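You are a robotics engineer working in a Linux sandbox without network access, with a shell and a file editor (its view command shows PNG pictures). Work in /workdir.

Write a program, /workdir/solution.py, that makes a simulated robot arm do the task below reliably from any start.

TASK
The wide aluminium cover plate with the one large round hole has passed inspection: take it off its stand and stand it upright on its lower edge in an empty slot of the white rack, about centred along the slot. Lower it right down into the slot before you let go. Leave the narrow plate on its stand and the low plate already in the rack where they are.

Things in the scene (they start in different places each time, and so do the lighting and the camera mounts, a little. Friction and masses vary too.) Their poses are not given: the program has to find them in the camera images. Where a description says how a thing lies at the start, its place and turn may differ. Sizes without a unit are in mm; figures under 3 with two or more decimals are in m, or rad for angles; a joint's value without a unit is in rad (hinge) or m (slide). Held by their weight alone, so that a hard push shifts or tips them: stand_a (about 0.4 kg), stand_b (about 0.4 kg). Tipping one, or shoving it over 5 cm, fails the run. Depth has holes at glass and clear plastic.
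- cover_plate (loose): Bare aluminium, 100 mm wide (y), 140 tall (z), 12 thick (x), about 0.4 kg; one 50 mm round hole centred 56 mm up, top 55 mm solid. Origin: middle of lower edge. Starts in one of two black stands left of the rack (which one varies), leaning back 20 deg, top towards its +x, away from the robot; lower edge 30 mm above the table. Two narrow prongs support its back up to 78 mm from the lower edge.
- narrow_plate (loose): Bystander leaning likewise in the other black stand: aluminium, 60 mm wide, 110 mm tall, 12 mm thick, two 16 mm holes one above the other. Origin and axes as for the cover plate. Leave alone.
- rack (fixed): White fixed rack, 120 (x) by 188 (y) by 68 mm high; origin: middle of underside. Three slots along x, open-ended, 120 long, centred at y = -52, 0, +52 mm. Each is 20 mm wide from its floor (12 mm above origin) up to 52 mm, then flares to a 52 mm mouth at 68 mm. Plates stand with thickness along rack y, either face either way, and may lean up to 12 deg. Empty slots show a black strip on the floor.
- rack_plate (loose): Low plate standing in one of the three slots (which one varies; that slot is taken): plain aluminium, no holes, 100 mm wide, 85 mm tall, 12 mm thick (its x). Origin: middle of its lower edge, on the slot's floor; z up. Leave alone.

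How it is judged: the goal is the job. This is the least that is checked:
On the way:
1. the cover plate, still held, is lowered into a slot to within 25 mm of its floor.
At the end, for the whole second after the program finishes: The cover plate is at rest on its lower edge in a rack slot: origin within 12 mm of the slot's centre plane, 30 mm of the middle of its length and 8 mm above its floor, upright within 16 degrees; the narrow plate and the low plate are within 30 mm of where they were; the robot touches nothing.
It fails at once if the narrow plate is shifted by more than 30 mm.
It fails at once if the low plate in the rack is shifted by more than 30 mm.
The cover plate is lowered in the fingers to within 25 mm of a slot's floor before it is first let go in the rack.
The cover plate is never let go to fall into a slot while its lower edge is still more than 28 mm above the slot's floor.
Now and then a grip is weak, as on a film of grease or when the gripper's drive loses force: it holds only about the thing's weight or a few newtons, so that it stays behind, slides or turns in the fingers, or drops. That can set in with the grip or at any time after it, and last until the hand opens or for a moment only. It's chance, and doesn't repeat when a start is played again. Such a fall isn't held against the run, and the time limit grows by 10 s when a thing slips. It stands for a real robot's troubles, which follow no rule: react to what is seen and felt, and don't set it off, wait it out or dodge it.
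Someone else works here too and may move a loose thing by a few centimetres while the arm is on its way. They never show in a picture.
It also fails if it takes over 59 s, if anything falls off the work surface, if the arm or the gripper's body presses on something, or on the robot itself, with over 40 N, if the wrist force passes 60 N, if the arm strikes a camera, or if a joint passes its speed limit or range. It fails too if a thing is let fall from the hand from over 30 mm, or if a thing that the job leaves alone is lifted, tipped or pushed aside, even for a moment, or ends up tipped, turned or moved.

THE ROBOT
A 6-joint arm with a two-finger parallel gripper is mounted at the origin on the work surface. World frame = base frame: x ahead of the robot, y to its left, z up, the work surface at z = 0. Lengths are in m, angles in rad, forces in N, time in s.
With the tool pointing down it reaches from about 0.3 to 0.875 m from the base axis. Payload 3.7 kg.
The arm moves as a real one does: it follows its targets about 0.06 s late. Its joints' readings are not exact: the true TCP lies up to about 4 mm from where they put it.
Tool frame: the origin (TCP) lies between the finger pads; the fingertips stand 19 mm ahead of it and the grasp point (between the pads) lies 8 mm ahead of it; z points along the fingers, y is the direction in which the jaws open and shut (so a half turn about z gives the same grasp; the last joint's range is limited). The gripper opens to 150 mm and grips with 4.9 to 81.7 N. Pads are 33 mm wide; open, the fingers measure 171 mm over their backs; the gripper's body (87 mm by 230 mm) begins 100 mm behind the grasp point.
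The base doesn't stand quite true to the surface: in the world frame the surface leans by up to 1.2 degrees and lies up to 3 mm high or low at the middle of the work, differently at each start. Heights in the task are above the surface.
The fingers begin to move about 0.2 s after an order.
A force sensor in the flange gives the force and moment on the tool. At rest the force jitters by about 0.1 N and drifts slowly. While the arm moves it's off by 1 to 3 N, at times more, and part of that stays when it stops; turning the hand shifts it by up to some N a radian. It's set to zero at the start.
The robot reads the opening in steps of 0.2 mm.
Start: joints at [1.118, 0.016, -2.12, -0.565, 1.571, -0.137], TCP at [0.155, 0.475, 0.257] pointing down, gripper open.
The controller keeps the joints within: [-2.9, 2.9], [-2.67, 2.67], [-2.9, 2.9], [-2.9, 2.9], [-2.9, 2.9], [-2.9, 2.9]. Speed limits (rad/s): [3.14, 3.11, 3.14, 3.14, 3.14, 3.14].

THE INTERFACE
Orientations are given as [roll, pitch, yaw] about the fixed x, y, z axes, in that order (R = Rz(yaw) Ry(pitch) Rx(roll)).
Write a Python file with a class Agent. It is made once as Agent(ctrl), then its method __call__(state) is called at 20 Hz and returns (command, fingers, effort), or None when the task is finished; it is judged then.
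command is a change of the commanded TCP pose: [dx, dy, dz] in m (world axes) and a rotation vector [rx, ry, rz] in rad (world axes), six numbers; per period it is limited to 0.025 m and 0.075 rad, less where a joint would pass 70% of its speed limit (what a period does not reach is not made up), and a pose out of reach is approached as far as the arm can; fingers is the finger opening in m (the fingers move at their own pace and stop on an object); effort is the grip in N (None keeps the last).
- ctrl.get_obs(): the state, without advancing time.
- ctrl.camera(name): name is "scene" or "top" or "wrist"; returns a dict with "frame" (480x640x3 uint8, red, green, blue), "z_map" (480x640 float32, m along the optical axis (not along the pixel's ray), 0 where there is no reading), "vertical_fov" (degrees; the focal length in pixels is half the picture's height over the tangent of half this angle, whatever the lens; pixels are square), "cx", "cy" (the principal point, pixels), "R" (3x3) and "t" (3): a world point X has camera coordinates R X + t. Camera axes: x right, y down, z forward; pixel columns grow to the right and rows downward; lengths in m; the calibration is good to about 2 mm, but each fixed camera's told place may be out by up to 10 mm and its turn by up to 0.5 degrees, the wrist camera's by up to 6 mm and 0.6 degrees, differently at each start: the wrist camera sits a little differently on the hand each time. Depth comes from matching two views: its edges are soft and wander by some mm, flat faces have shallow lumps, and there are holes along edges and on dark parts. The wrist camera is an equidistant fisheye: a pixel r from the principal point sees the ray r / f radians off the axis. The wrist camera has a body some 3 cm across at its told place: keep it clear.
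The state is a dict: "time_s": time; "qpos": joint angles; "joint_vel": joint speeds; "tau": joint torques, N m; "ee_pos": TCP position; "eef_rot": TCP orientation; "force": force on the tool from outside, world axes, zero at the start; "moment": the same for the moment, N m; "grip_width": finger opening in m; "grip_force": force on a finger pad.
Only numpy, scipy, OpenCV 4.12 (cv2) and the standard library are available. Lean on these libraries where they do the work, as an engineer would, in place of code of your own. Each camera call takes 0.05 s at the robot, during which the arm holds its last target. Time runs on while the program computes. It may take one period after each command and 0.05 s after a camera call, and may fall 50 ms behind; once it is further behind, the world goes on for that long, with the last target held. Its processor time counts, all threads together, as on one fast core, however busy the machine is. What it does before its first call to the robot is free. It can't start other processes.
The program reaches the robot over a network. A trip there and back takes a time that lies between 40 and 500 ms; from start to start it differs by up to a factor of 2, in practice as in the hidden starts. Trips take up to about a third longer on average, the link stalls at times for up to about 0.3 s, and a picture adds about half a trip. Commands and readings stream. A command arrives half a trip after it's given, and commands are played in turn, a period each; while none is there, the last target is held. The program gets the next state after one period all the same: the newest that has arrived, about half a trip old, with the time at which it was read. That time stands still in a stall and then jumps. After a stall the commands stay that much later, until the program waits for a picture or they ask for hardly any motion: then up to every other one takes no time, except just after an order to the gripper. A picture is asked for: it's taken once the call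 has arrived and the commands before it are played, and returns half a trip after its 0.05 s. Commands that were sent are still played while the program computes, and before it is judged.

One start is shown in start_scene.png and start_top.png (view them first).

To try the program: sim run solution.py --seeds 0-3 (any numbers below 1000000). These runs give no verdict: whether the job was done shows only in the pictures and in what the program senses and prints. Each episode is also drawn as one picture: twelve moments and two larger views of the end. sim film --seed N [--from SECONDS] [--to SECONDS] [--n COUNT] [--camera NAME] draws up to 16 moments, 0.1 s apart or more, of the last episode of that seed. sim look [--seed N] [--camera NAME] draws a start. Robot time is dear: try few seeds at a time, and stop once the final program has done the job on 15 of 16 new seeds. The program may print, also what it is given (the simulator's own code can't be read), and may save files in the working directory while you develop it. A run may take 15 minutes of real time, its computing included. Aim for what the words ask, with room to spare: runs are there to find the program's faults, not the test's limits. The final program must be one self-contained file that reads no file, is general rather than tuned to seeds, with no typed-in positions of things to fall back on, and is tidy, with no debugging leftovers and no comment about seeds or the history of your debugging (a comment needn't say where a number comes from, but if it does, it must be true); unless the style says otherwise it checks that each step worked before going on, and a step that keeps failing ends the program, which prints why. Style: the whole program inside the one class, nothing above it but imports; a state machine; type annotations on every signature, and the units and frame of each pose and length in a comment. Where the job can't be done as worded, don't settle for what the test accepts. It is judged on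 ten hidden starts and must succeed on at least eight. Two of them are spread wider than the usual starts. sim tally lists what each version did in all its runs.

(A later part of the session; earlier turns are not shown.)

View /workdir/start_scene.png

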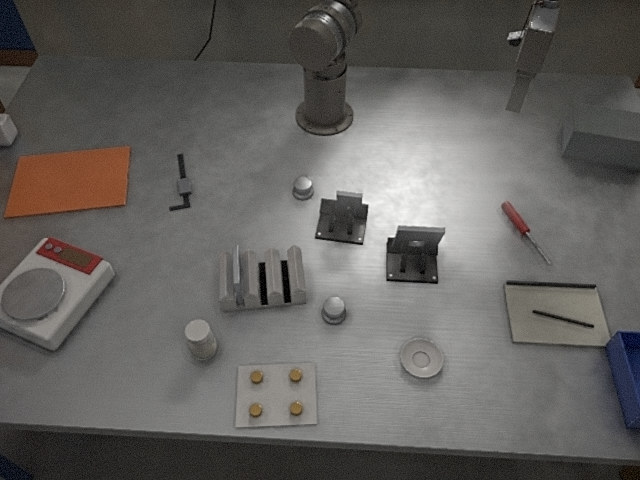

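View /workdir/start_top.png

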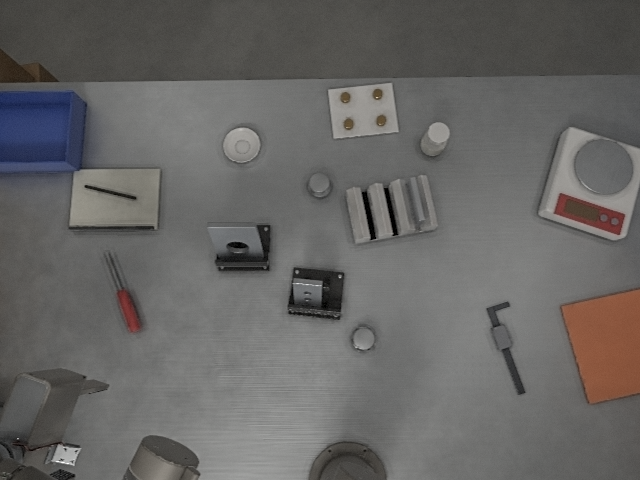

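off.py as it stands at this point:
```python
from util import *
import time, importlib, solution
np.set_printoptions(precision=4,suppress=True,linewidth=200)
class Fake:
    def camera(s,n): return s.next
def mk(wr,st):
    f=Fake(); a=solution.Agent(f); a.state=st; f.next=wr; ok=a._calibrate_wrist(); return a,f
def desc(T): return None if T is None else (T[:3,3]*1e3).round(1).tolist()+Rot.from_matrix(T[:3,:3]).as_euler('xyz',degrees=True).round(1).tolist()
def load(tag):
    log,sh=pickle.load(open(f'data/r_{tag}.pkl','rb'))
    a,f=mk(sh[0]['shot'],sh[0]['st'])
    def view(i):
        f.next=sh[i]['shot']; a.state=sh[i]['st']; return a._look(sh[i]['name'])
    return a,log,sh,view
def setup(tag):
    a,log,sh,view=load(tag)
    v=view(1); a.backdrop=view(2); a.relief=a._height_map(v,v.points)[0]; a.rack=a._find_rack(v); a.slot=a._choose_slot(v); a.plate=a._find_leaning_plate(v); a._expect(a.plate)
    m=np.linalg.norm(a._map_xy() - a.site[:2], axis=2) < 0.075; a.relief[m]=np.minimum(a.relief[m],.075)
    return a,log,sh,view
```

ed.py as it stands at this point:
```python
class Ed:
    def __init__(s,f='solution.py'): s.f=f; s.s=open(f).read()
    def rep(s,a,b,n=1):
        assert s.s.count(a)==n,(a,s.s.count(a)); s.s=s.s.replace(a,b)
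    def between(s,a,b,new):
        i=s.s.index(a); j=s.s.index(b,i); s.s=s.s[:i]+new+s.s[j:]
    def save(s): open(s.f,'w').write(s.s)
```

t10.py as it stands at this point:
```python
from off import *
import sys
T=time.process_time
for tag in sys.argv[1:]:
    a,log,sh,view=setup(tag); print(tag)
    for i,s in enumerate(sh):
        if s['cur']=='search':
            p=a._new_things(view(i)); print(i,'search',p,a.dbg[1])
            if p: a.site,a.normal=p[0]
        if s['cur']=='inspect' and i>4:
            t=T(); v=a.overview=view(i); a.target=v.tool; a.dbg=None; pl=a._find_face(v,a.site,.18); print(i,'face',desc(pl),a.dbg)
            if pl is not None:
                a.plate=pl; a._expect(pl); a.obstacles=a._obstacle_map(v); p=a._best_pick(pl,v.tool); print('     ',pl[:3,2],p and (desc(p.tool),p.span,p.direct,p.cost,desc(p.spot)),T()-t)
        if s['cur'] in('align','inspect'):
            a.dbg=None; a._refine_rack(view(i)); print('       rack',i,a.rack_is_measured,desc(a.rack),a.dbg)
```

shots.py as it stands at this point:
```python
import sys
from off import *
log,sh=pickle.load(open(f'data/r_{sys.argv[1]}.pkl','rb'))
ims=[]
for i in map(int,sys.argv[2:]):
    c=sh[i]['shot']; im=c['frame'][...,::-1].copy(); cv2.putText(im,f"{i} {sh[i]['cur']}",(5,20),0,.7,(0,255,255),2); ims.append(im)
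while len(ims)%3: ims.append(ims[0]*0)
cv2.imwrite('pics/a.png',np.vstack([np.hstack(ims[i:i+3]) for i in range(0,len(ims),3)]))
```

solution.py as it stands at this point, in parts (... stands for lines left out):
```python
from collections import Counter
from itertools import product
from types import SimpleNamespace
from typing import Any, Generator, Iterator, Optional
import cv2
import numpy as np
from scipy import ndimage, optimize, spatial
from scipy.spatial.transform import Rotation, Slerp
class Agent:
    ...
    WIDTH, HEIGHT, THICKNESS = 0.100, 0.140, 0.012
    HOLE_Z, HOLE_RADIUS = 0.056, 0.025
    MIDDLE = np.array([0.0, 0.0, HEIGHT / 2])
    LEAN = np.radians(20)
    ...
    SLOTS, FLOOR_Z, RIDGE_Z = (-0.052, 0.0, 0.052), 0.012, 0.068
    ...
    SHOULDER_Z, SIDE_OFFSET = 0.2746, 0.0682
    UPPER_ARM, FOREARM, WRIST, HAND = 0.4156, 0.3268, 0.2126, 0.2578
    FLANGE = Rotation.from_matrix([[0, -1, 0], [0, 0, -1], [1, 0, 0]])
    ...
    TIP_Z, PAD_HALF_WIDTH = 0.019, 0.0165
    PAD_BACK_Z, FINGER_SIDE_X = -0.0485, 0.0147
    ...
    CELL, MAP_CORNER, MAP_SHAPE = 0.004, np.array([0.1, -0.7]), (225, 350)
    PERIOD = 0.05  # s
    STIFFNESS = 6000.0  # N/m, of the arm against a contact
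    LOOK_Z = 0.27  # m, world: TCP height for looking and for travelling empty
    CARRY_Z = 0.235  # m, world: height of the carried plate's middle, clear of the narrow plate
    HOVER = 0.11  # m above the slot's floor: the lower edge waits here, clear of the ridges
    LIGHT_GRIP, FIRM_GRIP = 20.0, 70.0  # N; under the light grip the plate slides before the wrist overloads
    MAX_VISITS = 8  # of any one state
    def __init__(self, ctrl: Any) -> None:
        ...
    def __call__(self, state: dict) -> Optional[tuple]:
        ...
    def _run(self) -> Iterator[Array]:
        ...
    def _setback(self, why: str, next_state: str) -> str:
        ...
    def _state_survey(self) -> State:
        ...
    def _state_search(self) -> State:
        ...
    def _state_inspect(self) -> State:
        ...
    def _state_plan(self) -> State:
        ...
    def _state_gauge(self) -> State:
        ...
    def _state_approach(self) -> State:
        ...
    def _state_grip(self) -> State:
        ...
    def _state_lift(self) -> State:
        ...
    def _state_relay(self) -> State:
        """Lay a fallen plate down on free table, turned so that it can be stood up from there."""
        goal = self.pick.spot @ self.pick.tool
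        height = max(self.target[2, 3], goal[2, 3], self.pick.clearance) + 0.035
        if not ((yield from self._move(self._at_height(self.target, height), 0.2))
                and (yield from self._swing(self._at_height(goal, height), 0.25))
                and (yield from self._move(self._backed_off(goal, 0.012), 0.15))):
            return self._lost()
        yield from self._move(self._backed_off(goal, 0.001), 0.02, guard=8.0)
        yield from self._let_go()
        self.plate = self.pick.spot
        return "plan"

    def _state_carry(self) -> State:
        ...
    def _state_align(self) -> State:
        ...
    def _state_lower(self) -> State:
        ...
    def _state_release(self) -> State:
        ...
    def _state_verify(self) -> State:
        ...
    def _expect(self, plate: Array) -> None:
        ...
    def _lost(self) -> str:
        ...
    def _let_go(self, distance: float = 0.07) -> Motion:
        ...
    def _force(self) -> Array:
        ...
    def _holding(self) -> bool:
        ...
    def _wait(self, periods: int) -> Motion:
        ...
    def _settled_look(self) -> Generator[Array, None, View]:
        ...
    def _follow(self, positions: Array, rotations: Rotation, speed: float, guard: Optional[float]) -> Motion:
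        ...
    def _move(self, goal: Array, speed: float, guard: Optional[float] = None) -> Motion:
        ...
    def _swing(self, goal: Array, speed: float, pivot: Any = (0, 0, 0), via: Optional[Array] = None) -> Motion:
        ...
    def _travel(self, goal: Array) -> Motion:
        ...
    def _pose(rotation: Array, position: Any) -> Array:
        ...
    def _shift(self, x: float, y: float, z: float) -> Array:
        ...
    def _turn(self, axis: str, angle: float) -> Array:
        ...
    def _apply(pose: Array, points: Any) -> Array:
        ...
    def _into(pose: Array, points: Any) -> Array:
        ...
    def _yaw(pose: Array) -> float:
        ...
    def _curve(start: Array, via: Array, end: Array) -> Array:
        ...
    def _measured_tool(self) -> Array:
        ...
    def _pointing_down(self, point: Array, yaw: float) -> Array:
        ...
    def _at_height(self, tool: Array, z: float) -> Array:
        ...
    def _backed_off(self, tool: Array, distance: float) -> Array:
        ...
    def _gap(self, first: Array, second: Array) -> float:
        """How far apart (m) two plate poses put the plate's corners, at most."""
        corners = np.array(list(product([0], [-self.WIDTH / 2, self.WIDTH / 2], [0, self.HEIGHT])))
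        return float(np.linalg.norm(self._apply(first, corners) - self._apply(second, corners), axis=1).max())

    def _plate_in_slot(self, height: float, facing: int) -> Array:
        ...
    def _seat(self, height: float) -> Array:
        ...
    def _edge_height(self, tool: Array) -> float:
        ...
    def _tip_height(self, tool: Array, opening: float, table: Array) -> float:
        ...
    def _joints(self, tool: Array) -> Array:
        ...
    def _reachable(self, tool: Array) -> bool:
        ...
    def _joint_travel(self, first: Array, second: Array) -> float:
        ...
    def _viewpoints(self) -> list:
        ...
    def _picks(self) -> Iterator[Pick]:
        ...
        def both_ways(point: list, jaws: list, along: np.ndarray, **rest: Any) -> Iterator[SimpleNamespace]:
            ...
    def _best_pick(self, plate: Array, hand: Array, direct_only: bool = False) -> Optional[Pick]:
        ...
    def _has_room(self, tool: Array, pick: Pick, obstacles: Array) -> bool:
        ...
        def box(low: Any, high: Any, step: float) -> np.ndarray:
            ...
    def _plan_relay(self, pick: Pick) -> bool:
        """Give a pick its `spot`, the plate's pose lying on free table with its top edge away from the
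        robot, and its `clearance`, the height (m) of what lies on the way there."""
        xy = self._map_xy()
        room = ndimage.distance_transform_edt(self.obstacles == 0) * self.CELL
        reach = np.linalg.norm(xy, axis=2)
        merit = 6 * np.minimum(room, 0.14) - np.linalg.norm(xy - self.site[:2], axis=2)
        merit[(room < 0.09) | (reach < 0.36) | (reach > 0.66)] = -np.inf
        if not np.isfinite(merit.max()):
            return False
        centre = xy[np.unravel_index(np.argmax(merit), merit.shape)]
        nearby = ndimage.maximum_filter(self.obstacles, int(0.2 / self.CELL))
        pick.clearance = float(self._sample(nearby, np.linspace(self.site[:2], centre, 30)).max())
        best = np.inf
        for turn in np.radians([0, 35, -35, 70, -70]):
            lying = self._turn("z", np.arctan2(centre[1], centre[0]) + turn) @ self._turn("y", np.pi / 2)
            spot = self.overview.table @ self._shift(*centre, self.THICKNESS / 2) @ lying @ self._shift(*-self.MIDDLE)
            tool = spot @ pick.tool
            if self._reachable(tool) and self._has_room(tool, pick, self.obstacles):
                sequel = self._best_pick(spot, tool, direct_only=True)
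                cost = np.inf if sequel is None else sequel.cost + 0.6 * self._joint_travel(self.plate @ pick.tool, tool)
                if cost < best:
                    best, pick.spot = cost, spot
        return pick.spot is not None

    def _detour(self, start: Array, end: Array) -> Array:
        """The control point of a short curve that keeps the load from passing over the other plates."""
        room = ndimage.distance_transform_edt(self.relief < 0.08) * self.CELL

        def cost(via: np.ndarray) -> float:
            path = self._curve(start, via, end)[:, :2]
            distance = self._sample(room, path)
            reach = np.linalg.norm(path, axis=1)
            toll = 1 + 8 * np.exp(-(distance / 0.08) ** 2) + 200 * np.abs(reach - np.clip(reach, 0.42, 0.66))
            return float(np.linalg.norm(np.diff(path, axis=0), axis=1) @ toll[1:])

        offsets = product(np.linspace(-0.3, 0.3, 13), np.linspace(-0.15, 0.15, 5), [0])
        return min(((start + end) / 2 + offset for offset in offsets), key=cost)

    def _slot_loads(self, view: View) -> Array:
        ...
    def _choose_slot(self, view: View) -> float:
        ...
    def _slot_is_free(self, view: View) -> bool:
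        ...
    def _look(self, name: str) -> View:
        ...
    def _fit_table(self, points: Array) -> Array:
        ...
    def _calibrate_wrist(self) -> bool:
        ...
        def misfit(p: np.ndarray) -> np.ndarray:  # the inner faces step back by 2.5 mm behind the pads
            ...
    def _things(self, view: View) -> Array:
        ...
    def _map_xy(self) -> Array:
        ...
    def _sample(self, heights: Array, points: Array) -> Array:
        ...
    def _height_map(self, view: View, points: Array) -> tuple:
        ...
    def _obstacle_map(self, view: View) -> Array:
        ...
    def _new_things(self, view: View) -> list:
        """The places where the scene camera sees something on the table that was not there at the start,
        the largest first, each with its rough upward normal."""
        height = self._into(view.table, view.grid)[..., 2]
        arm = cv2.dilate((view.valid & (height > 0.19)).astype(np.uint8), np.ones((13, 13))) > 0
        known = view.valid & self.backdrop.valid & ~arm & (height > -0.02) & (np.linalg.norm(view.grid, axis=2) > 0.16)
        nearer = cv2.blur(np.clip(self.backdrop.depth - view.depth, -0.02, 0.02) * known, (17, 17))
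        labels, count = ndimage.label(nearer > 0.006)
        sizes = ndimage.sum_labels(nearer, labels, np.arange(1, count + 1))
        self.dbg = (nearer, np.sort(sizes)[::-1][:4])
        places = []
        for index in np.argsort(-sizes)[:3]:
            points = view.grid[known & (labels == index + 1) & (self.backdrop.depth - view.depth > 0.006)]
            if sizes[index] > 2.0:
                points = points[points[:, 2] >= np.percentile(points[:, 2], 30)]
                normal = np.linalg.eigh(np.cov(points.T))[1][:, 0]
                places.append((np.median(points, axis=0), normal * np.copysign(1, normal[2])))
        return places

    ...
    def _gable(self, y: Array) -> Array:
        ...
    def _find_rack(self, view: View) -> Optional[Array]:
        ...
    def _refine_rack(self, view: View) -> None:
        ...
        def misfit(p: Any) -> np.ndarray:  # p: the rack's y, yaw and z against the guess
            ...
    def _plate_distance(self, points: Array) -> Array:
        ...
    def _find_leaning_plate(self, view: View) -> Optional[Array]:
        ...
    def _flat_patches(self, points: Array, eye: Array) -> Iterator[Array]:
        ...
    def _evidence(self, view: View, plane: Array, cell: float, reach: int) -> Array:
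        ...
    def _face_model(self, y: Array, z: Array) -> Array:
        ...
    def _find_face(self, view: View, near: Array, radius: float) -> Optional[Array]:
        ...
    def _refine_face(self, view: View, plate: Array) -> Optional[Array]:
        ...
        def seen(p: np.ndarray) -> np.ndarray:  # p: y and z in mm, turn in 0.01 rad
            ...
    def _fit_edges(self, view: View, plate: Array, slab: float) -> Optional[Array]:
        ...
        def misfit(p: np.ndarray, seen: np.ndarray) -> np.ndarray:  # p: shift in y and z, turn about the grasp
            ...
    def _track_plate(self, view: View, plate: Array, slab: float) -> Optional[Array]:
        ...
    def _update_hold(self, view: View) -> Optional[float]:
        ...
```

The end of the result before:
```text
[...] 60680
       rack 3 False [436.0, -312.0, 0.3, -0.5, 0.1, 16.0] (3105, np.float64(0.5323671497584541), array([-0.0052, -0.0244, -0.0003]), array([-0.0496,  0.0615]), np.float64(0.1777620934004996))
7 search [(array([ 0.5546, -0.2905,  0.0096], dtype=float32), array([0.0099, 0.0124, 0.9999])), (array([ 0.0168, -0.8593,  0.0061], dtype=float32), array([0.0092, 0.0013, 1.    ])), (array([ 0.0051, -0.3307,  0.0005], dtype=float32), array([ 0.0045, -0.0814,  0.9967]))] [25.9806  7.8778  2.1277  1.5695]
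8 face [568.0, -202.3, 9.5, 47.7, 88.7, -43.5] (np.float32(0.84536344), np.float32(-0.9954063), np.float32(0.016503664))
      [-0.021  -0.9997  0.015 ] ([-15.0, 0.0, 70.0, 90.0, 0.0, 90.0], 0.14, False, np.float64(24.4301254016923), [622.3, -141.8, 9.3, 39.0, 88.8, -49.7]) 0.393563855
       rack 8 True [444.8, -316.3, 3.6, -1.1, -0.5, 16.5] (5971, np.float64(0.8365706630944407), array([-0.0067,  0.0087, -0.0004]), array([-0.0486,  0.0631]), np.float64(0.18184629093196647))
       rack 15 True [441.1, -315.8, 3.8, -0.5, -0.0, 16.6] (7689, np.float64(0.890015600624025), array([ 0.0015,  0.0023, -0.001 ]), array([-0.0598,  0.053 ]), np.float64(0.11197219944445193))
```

```bash
cd /workdir; sed -i 's/if sizes\[index\] > 2.0:/if sizes[index] > 10.0:/' solution.py; cat > t11.py <<'E'
from off import *
import sys
a,log,sh,view=setup(sys.argv[1]); i=int(sys.argv[2]); a.site=sh[i]['site']
v=a.overview=view(i); a.target=v.tool; pl=a.plate=a._find_face(v,a.site,.18); a._expect(pl); a.obstacles=a._obstacle_map(v); a._refine_rack(v)
np.set_printoptions(precision=2)
for p in a._picks():
    t=pl@p.tool
    if t[2,2]>-0.5 or abs(t[2,1])>.75: continue
    print(p.span,p.opening,p.direct,t[:3,2],'tip %.3f'%a._tip_height(t,p.opening,v.table),a._joints(t),a._reachable(t),a._reachable(a._backed_off(t,.12)),a._has_room(t,p,a.obstacles),
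      [(a._reachable(a._plate_in_slot(0,f)@p.tool),a._reachable(a._plate_in_slot(.16,f)@p.tool)) for f in (1,-1)] if p.direct else a._plan_relay(p))
cv2.imwrite('pics/a.png',cv2.resize(cv2.applyColorMap(np.clip(a.obstacles/0.15*255,0,255).astype('B'),cv2.COLORMAP_TURBO),None,fx=3,fy=3,interpolation=0))
E
python3 t11.py 50071 9
```

```text
0.012 0.08 True [ 0.37  0.58 -0.72] tip 0.052 [-1.21 -0.02 -2.87 -0.75  2.16  0.74] False True True [(False, False), (False, False)]
0.012 0.08 True [ 0.37  0.58 -0.72] tip 0.052 [-1.21 -0.02 -2.87 -0.75  2.16 -2.4 ] False True True [(True, True), (False, False)]
0.012 0.04 True [ 0.37  0.58 -0.72] tip 0.052 [-1.21 -0.02 -2.87 -0.75  2.16  0.74] False True True [(False, False), (False, False)]
0.012 0.04 True [ 0.37  0.58 -0.72] tip 0.052 [-1.21 -0.02 -2.87 -0.75  2.16 -2.4 ] False True True [(True, True), (False, False)]
0.012 0.08 True [ 0.25  0.37 -0.89] tip 0.057 [-1.01  0.04 -3.02 -1.29  1.99  1.06] False True True [(False, False), (False, False)]
0.012 0.08 True [ 0.25  0.37 -0.89] tip 0.057 [-1.01  0.04 -3.02 -1.29  1.99 -2.08] False True True [(True, True), (False, False)]
0.012 0.04 True [ 0.25  0.37 -0.89] tip 0.058 [-1.01  0.04 -3.02 -1.29  1.99  1.06] False True True [(False, False), (False, False)]
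0.012 0.04 True [ 0.25  0.37 -0.89] tip 0.058 [-1.01  0.04 -3.02 -1.29  1.99 -2.08] False True True [(True, True), (False, False)]
0.012 0.08 True [ 0.1   0.13 -0.99] tip 0.063 [-0.73  0.42 -3.14 -1.97  1.73  1.39] False True True [(False, False), (False, False)]
0.012 0.08 True [ 0.1   0.13 -0.99] tip 0.063 [-0.73  0.42 -3.14 -1.97  1.73 -1.75] False True True [(False, False), (False, False)]
0.012 0.04 True [ 0.1   0.13 -0.99] tip 0.063 [-0.73  0.42 -3.14 -1.97  1.73  1.39] False True True [(False, False), (False, False)]
0.012 0.04 True [ 0.1   0.13 -0.99] tip 0.063 [-0.73  0.42 -3.14 -1.97  1.73 -1.75] False True True [(False, False), (False, False)]
0.14 0.15 False [-0.6   0.36 -0.72] tip 0.032 [-0.46  0.32 -2.23 -0.21  1.63  0.07] True True True False
0.14 0.15 False [-0.6   0.36 -0.72] tip 0.032 [-0.46  0.32 -2.23 -0.21  1.63 -3.07] False False True False
0.14 0.15 False [-0.6   0.36 -0.72] tip 0.002 [-0.46  0.4  -2.26 -0.32  1.63  0.07] True True False True
0.14 0.15 False [-0.6   0.36 -0.72] tip 0.002 [-0.46  0.4  -2.26 -0.32  1.63 -3.08] False False True False
0.14 0.15 False [-0.6   0.36 -0.72] tip 0.062 [-0.46  0.25 -2.19 -0.1   1.63  0.07] True True True False
0.14 0.15 False [-0.6   0.36 -0.72] tip 0.062 [-0.46  0.25 -2.19 -0.1   1.63 -3.07] False False True False
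0.14 0.15 False [-0.73  0.45 -0.51] tip 0.034 [-0.47  0.5  -1.99  0.11  1.63  0.05] True True False True
0.14 0.15 False [-0.73  0.45 -0.51] tip 0.034 [-0.47  0.5  -1.99  0.11  1.63 -3.1 ] False False False True
0.14 0.15 False [-0.73  0.45 -0.51] tip 0.004 [-0.47  0.57 -2.01  0.03  1.63  0.05] True True False True
0.14 0.15 False [-0.73  0.45 -0.51] tip 0.004 [-0.47  0.57 -2.01  0.03  1.63 -3.1 ] False False False True
0.14 0.15 False [-0.73  0.45 -0.51] tip 0.064 [-0.47  0.44 -1.96  0.2   1.64  0.05] True True False True
0.14 0.15 False [-0.73  0.45 -0.51] tip 0.064 [-0.47  0.44 -1.96  0.2   1.64 -3.1 ] False False True False
```

```bash
cd /workdir; python3 - <<'E'
from ed import *
e=Ed(); rep=e.rep; between=e.between
between("        xy = self._map_xy()\n        room =","    def _detour",'''        xy = self._map_xy()
        room = ndimage.distance_transform_edt(self.obstacles == 0) * self.CELL
        reach = np.linalg.norm(xy, axis=2)
        merit = 6 * np.minimum(room, 0.15) - np.linalg.norm(xy - self.site[:2], axis=2)
        merit[(room < 0.09) | (reach < 0.36) | (reach > 0.66)] = -np.inf
        for _ in range(6):
            if np.isinf(merit.max()):
                break
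            centre = xy[np.unravel_index(np.argmax(merit), merit.shape)]
            merit[np.linalg.norm(xy - centre, axis=2) < 0.07] = -np.inf
            pick.spot = self._best_spot(pick, centre)
            if pick.spot is not None:
                nearby = ndimage.maximum_filter(self.obstacles, int(0.24 / self.CELL))
                pick.clearance = float(self._sample(nearby, np.linspace(self.site[:2], centre, 30)).max())
                return True
        return False

    def _best_spot(self, pick: Pick, centre: Array) -> Optional[Array]:
        """The plate's pose lying at `centre` (m, table frame) that is quickest to reach and to stand up from."""
        best, best_cost = None, np.inf
        for turn in np.radians([0, 35, -35, 70, -70]):
            lying = self._turn("z", np.arctan2(centre[1], centre[0]) + turn) @ self._turn("y", np.pi / 2)
            spot = self.overview.table @ self._shift(*centre, self.THICKNESS / 2) @ lying @ self._shift(*-self.MIDDLE)
            tool = spot @ pick.tool
            if self._reachable(tool) and self._has_room(tool, pick, self.obstacles):
                sequel = self._best_pick(spot, tool, direct_only=True)
                cost = np.inf if sequel is None else sequel.cost + 0.6 * self._joint_travel(self.plate @ pick.tool, tool)
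                if cost < best_cost:
                    best, best_cost = spot, cost
        return best

''')
rep('''        height = max(self.target[2, 3], goal[2, 3], self.pick.clearance) + 0.035
''','''        overhang = self.target[2, 3] - self._apply(self.plate, self.CORNERS)[:, 2].min()  # m, of the plate under the TCP
        height = max(self.target[2, 3], self.pick.clearance + max(overhang, goal[2, 3]) + 0.025)
''')
rep('''        corners = np.array(list(product([0], [-self.WIDTH / 2, self.WIDTH / 2], [0, self.HEIGHT])))
        return float(np.linalg.norm(self._apply(first, corners) - self._apply(second, corners), axis=1).max())
''','''        return float(np.linalg.norm(self._apply(first, self.CORNERS) - self._apply(second, self.CORNERS), axis=1).max())
''')
rep('''    LEAN = ''','''    CORNERS = np.array(list(product([0.0], [-WIDTH / 2, WIDTH / 2], [0.0, HEIGHT])))
    LEAN = ''')
e.save()
E
python3 t11.py 50071 9 | grep ^0.14 | cut -c1-200;  python3 t10.py 50071 | grep -A1 '^9 face'
```

```text
0.14 0.15 False [-0.6   0.36 -0.72] tip 0.032 [-0.46  0.32 -2.23 -0.21  1.63  0.07] True True True True
0.14 0.15 False [-0.6   0.36 -0.72] tip 0.032 [-0.46  0.32 -2.23 -0.21  1.63 -3.07] False False True True
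0.14 0.15 False [-0.6   0.36 -0.72] tip 0.002 [-0.46  0.4  -2.26 -0.32  1.63  0.07] True True False True
0.14 0.15 False [-0.6   0.36 -0.72] tip 0.002 [-0.46  0.4  -2.26 -0.32  1.63 -3.08] False False True True
0.14 0.15 False [-0.6   0.36 -0.72] tip 0.062 [-0.46  0.25 -2.19 -0.1   1.63  0.07] True True True True
0.14 0.15 False [-0.6   0.36 -0.72] tip 0.062 [-0.46  0.25 -2.19 -0.1   1.63 -3.07] False False True True
0.14 0.15 False [-0.73  0.45 -0.51] tip 0.034 [-0.47  0.5  -1.99  0.11  1.63  0.05] True True False True
0.14 0.15 False [-0.73  0.45 -0.51] tip 0.034 [-0.47  0.5  -1.99  0.11  1.63 -3.1 ] False False False True
0.14 0.15 False [-0.73  0.45 -0.51] tip 0.004 [-0.47  0.57 -2.01  0.03  1.63  0.05] True True False True
0.14 0.15 False [-0.73  0.45 -0.51] tip 0.004 [-0.47  0.57 -2.01  0.03  1.63 -3.1 ] False False False True
0.14 0.15 False [-0.73  0.45 -0.51] tip 0.064 [-0.47  0.44 -1.96  0.2   1.64  0.05] True True False True
0.14 0.15 False [-0.73  0.45 -0.51] tip 0.064 [-0.47  0.44 -1.96  0.2   1.64 -3.1 ] False False True True
9 face [312.8, 15.1, 64.0, -89.4, 0.9, 148.3] (np.float32(0.9340868), np.float32(-0.8612744), np.float32(0.12779063))
      [-0.5249 -0.8511  0.01  ] ([-21.1, 0.0, 70.0, 90.0, 0.0, 135.0], 0.14, False, np.float64(26.66630885889607), [232.4, 177.6, 11.1, -150.4, 89.4, -113.0]) 0.27895079499999964
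```

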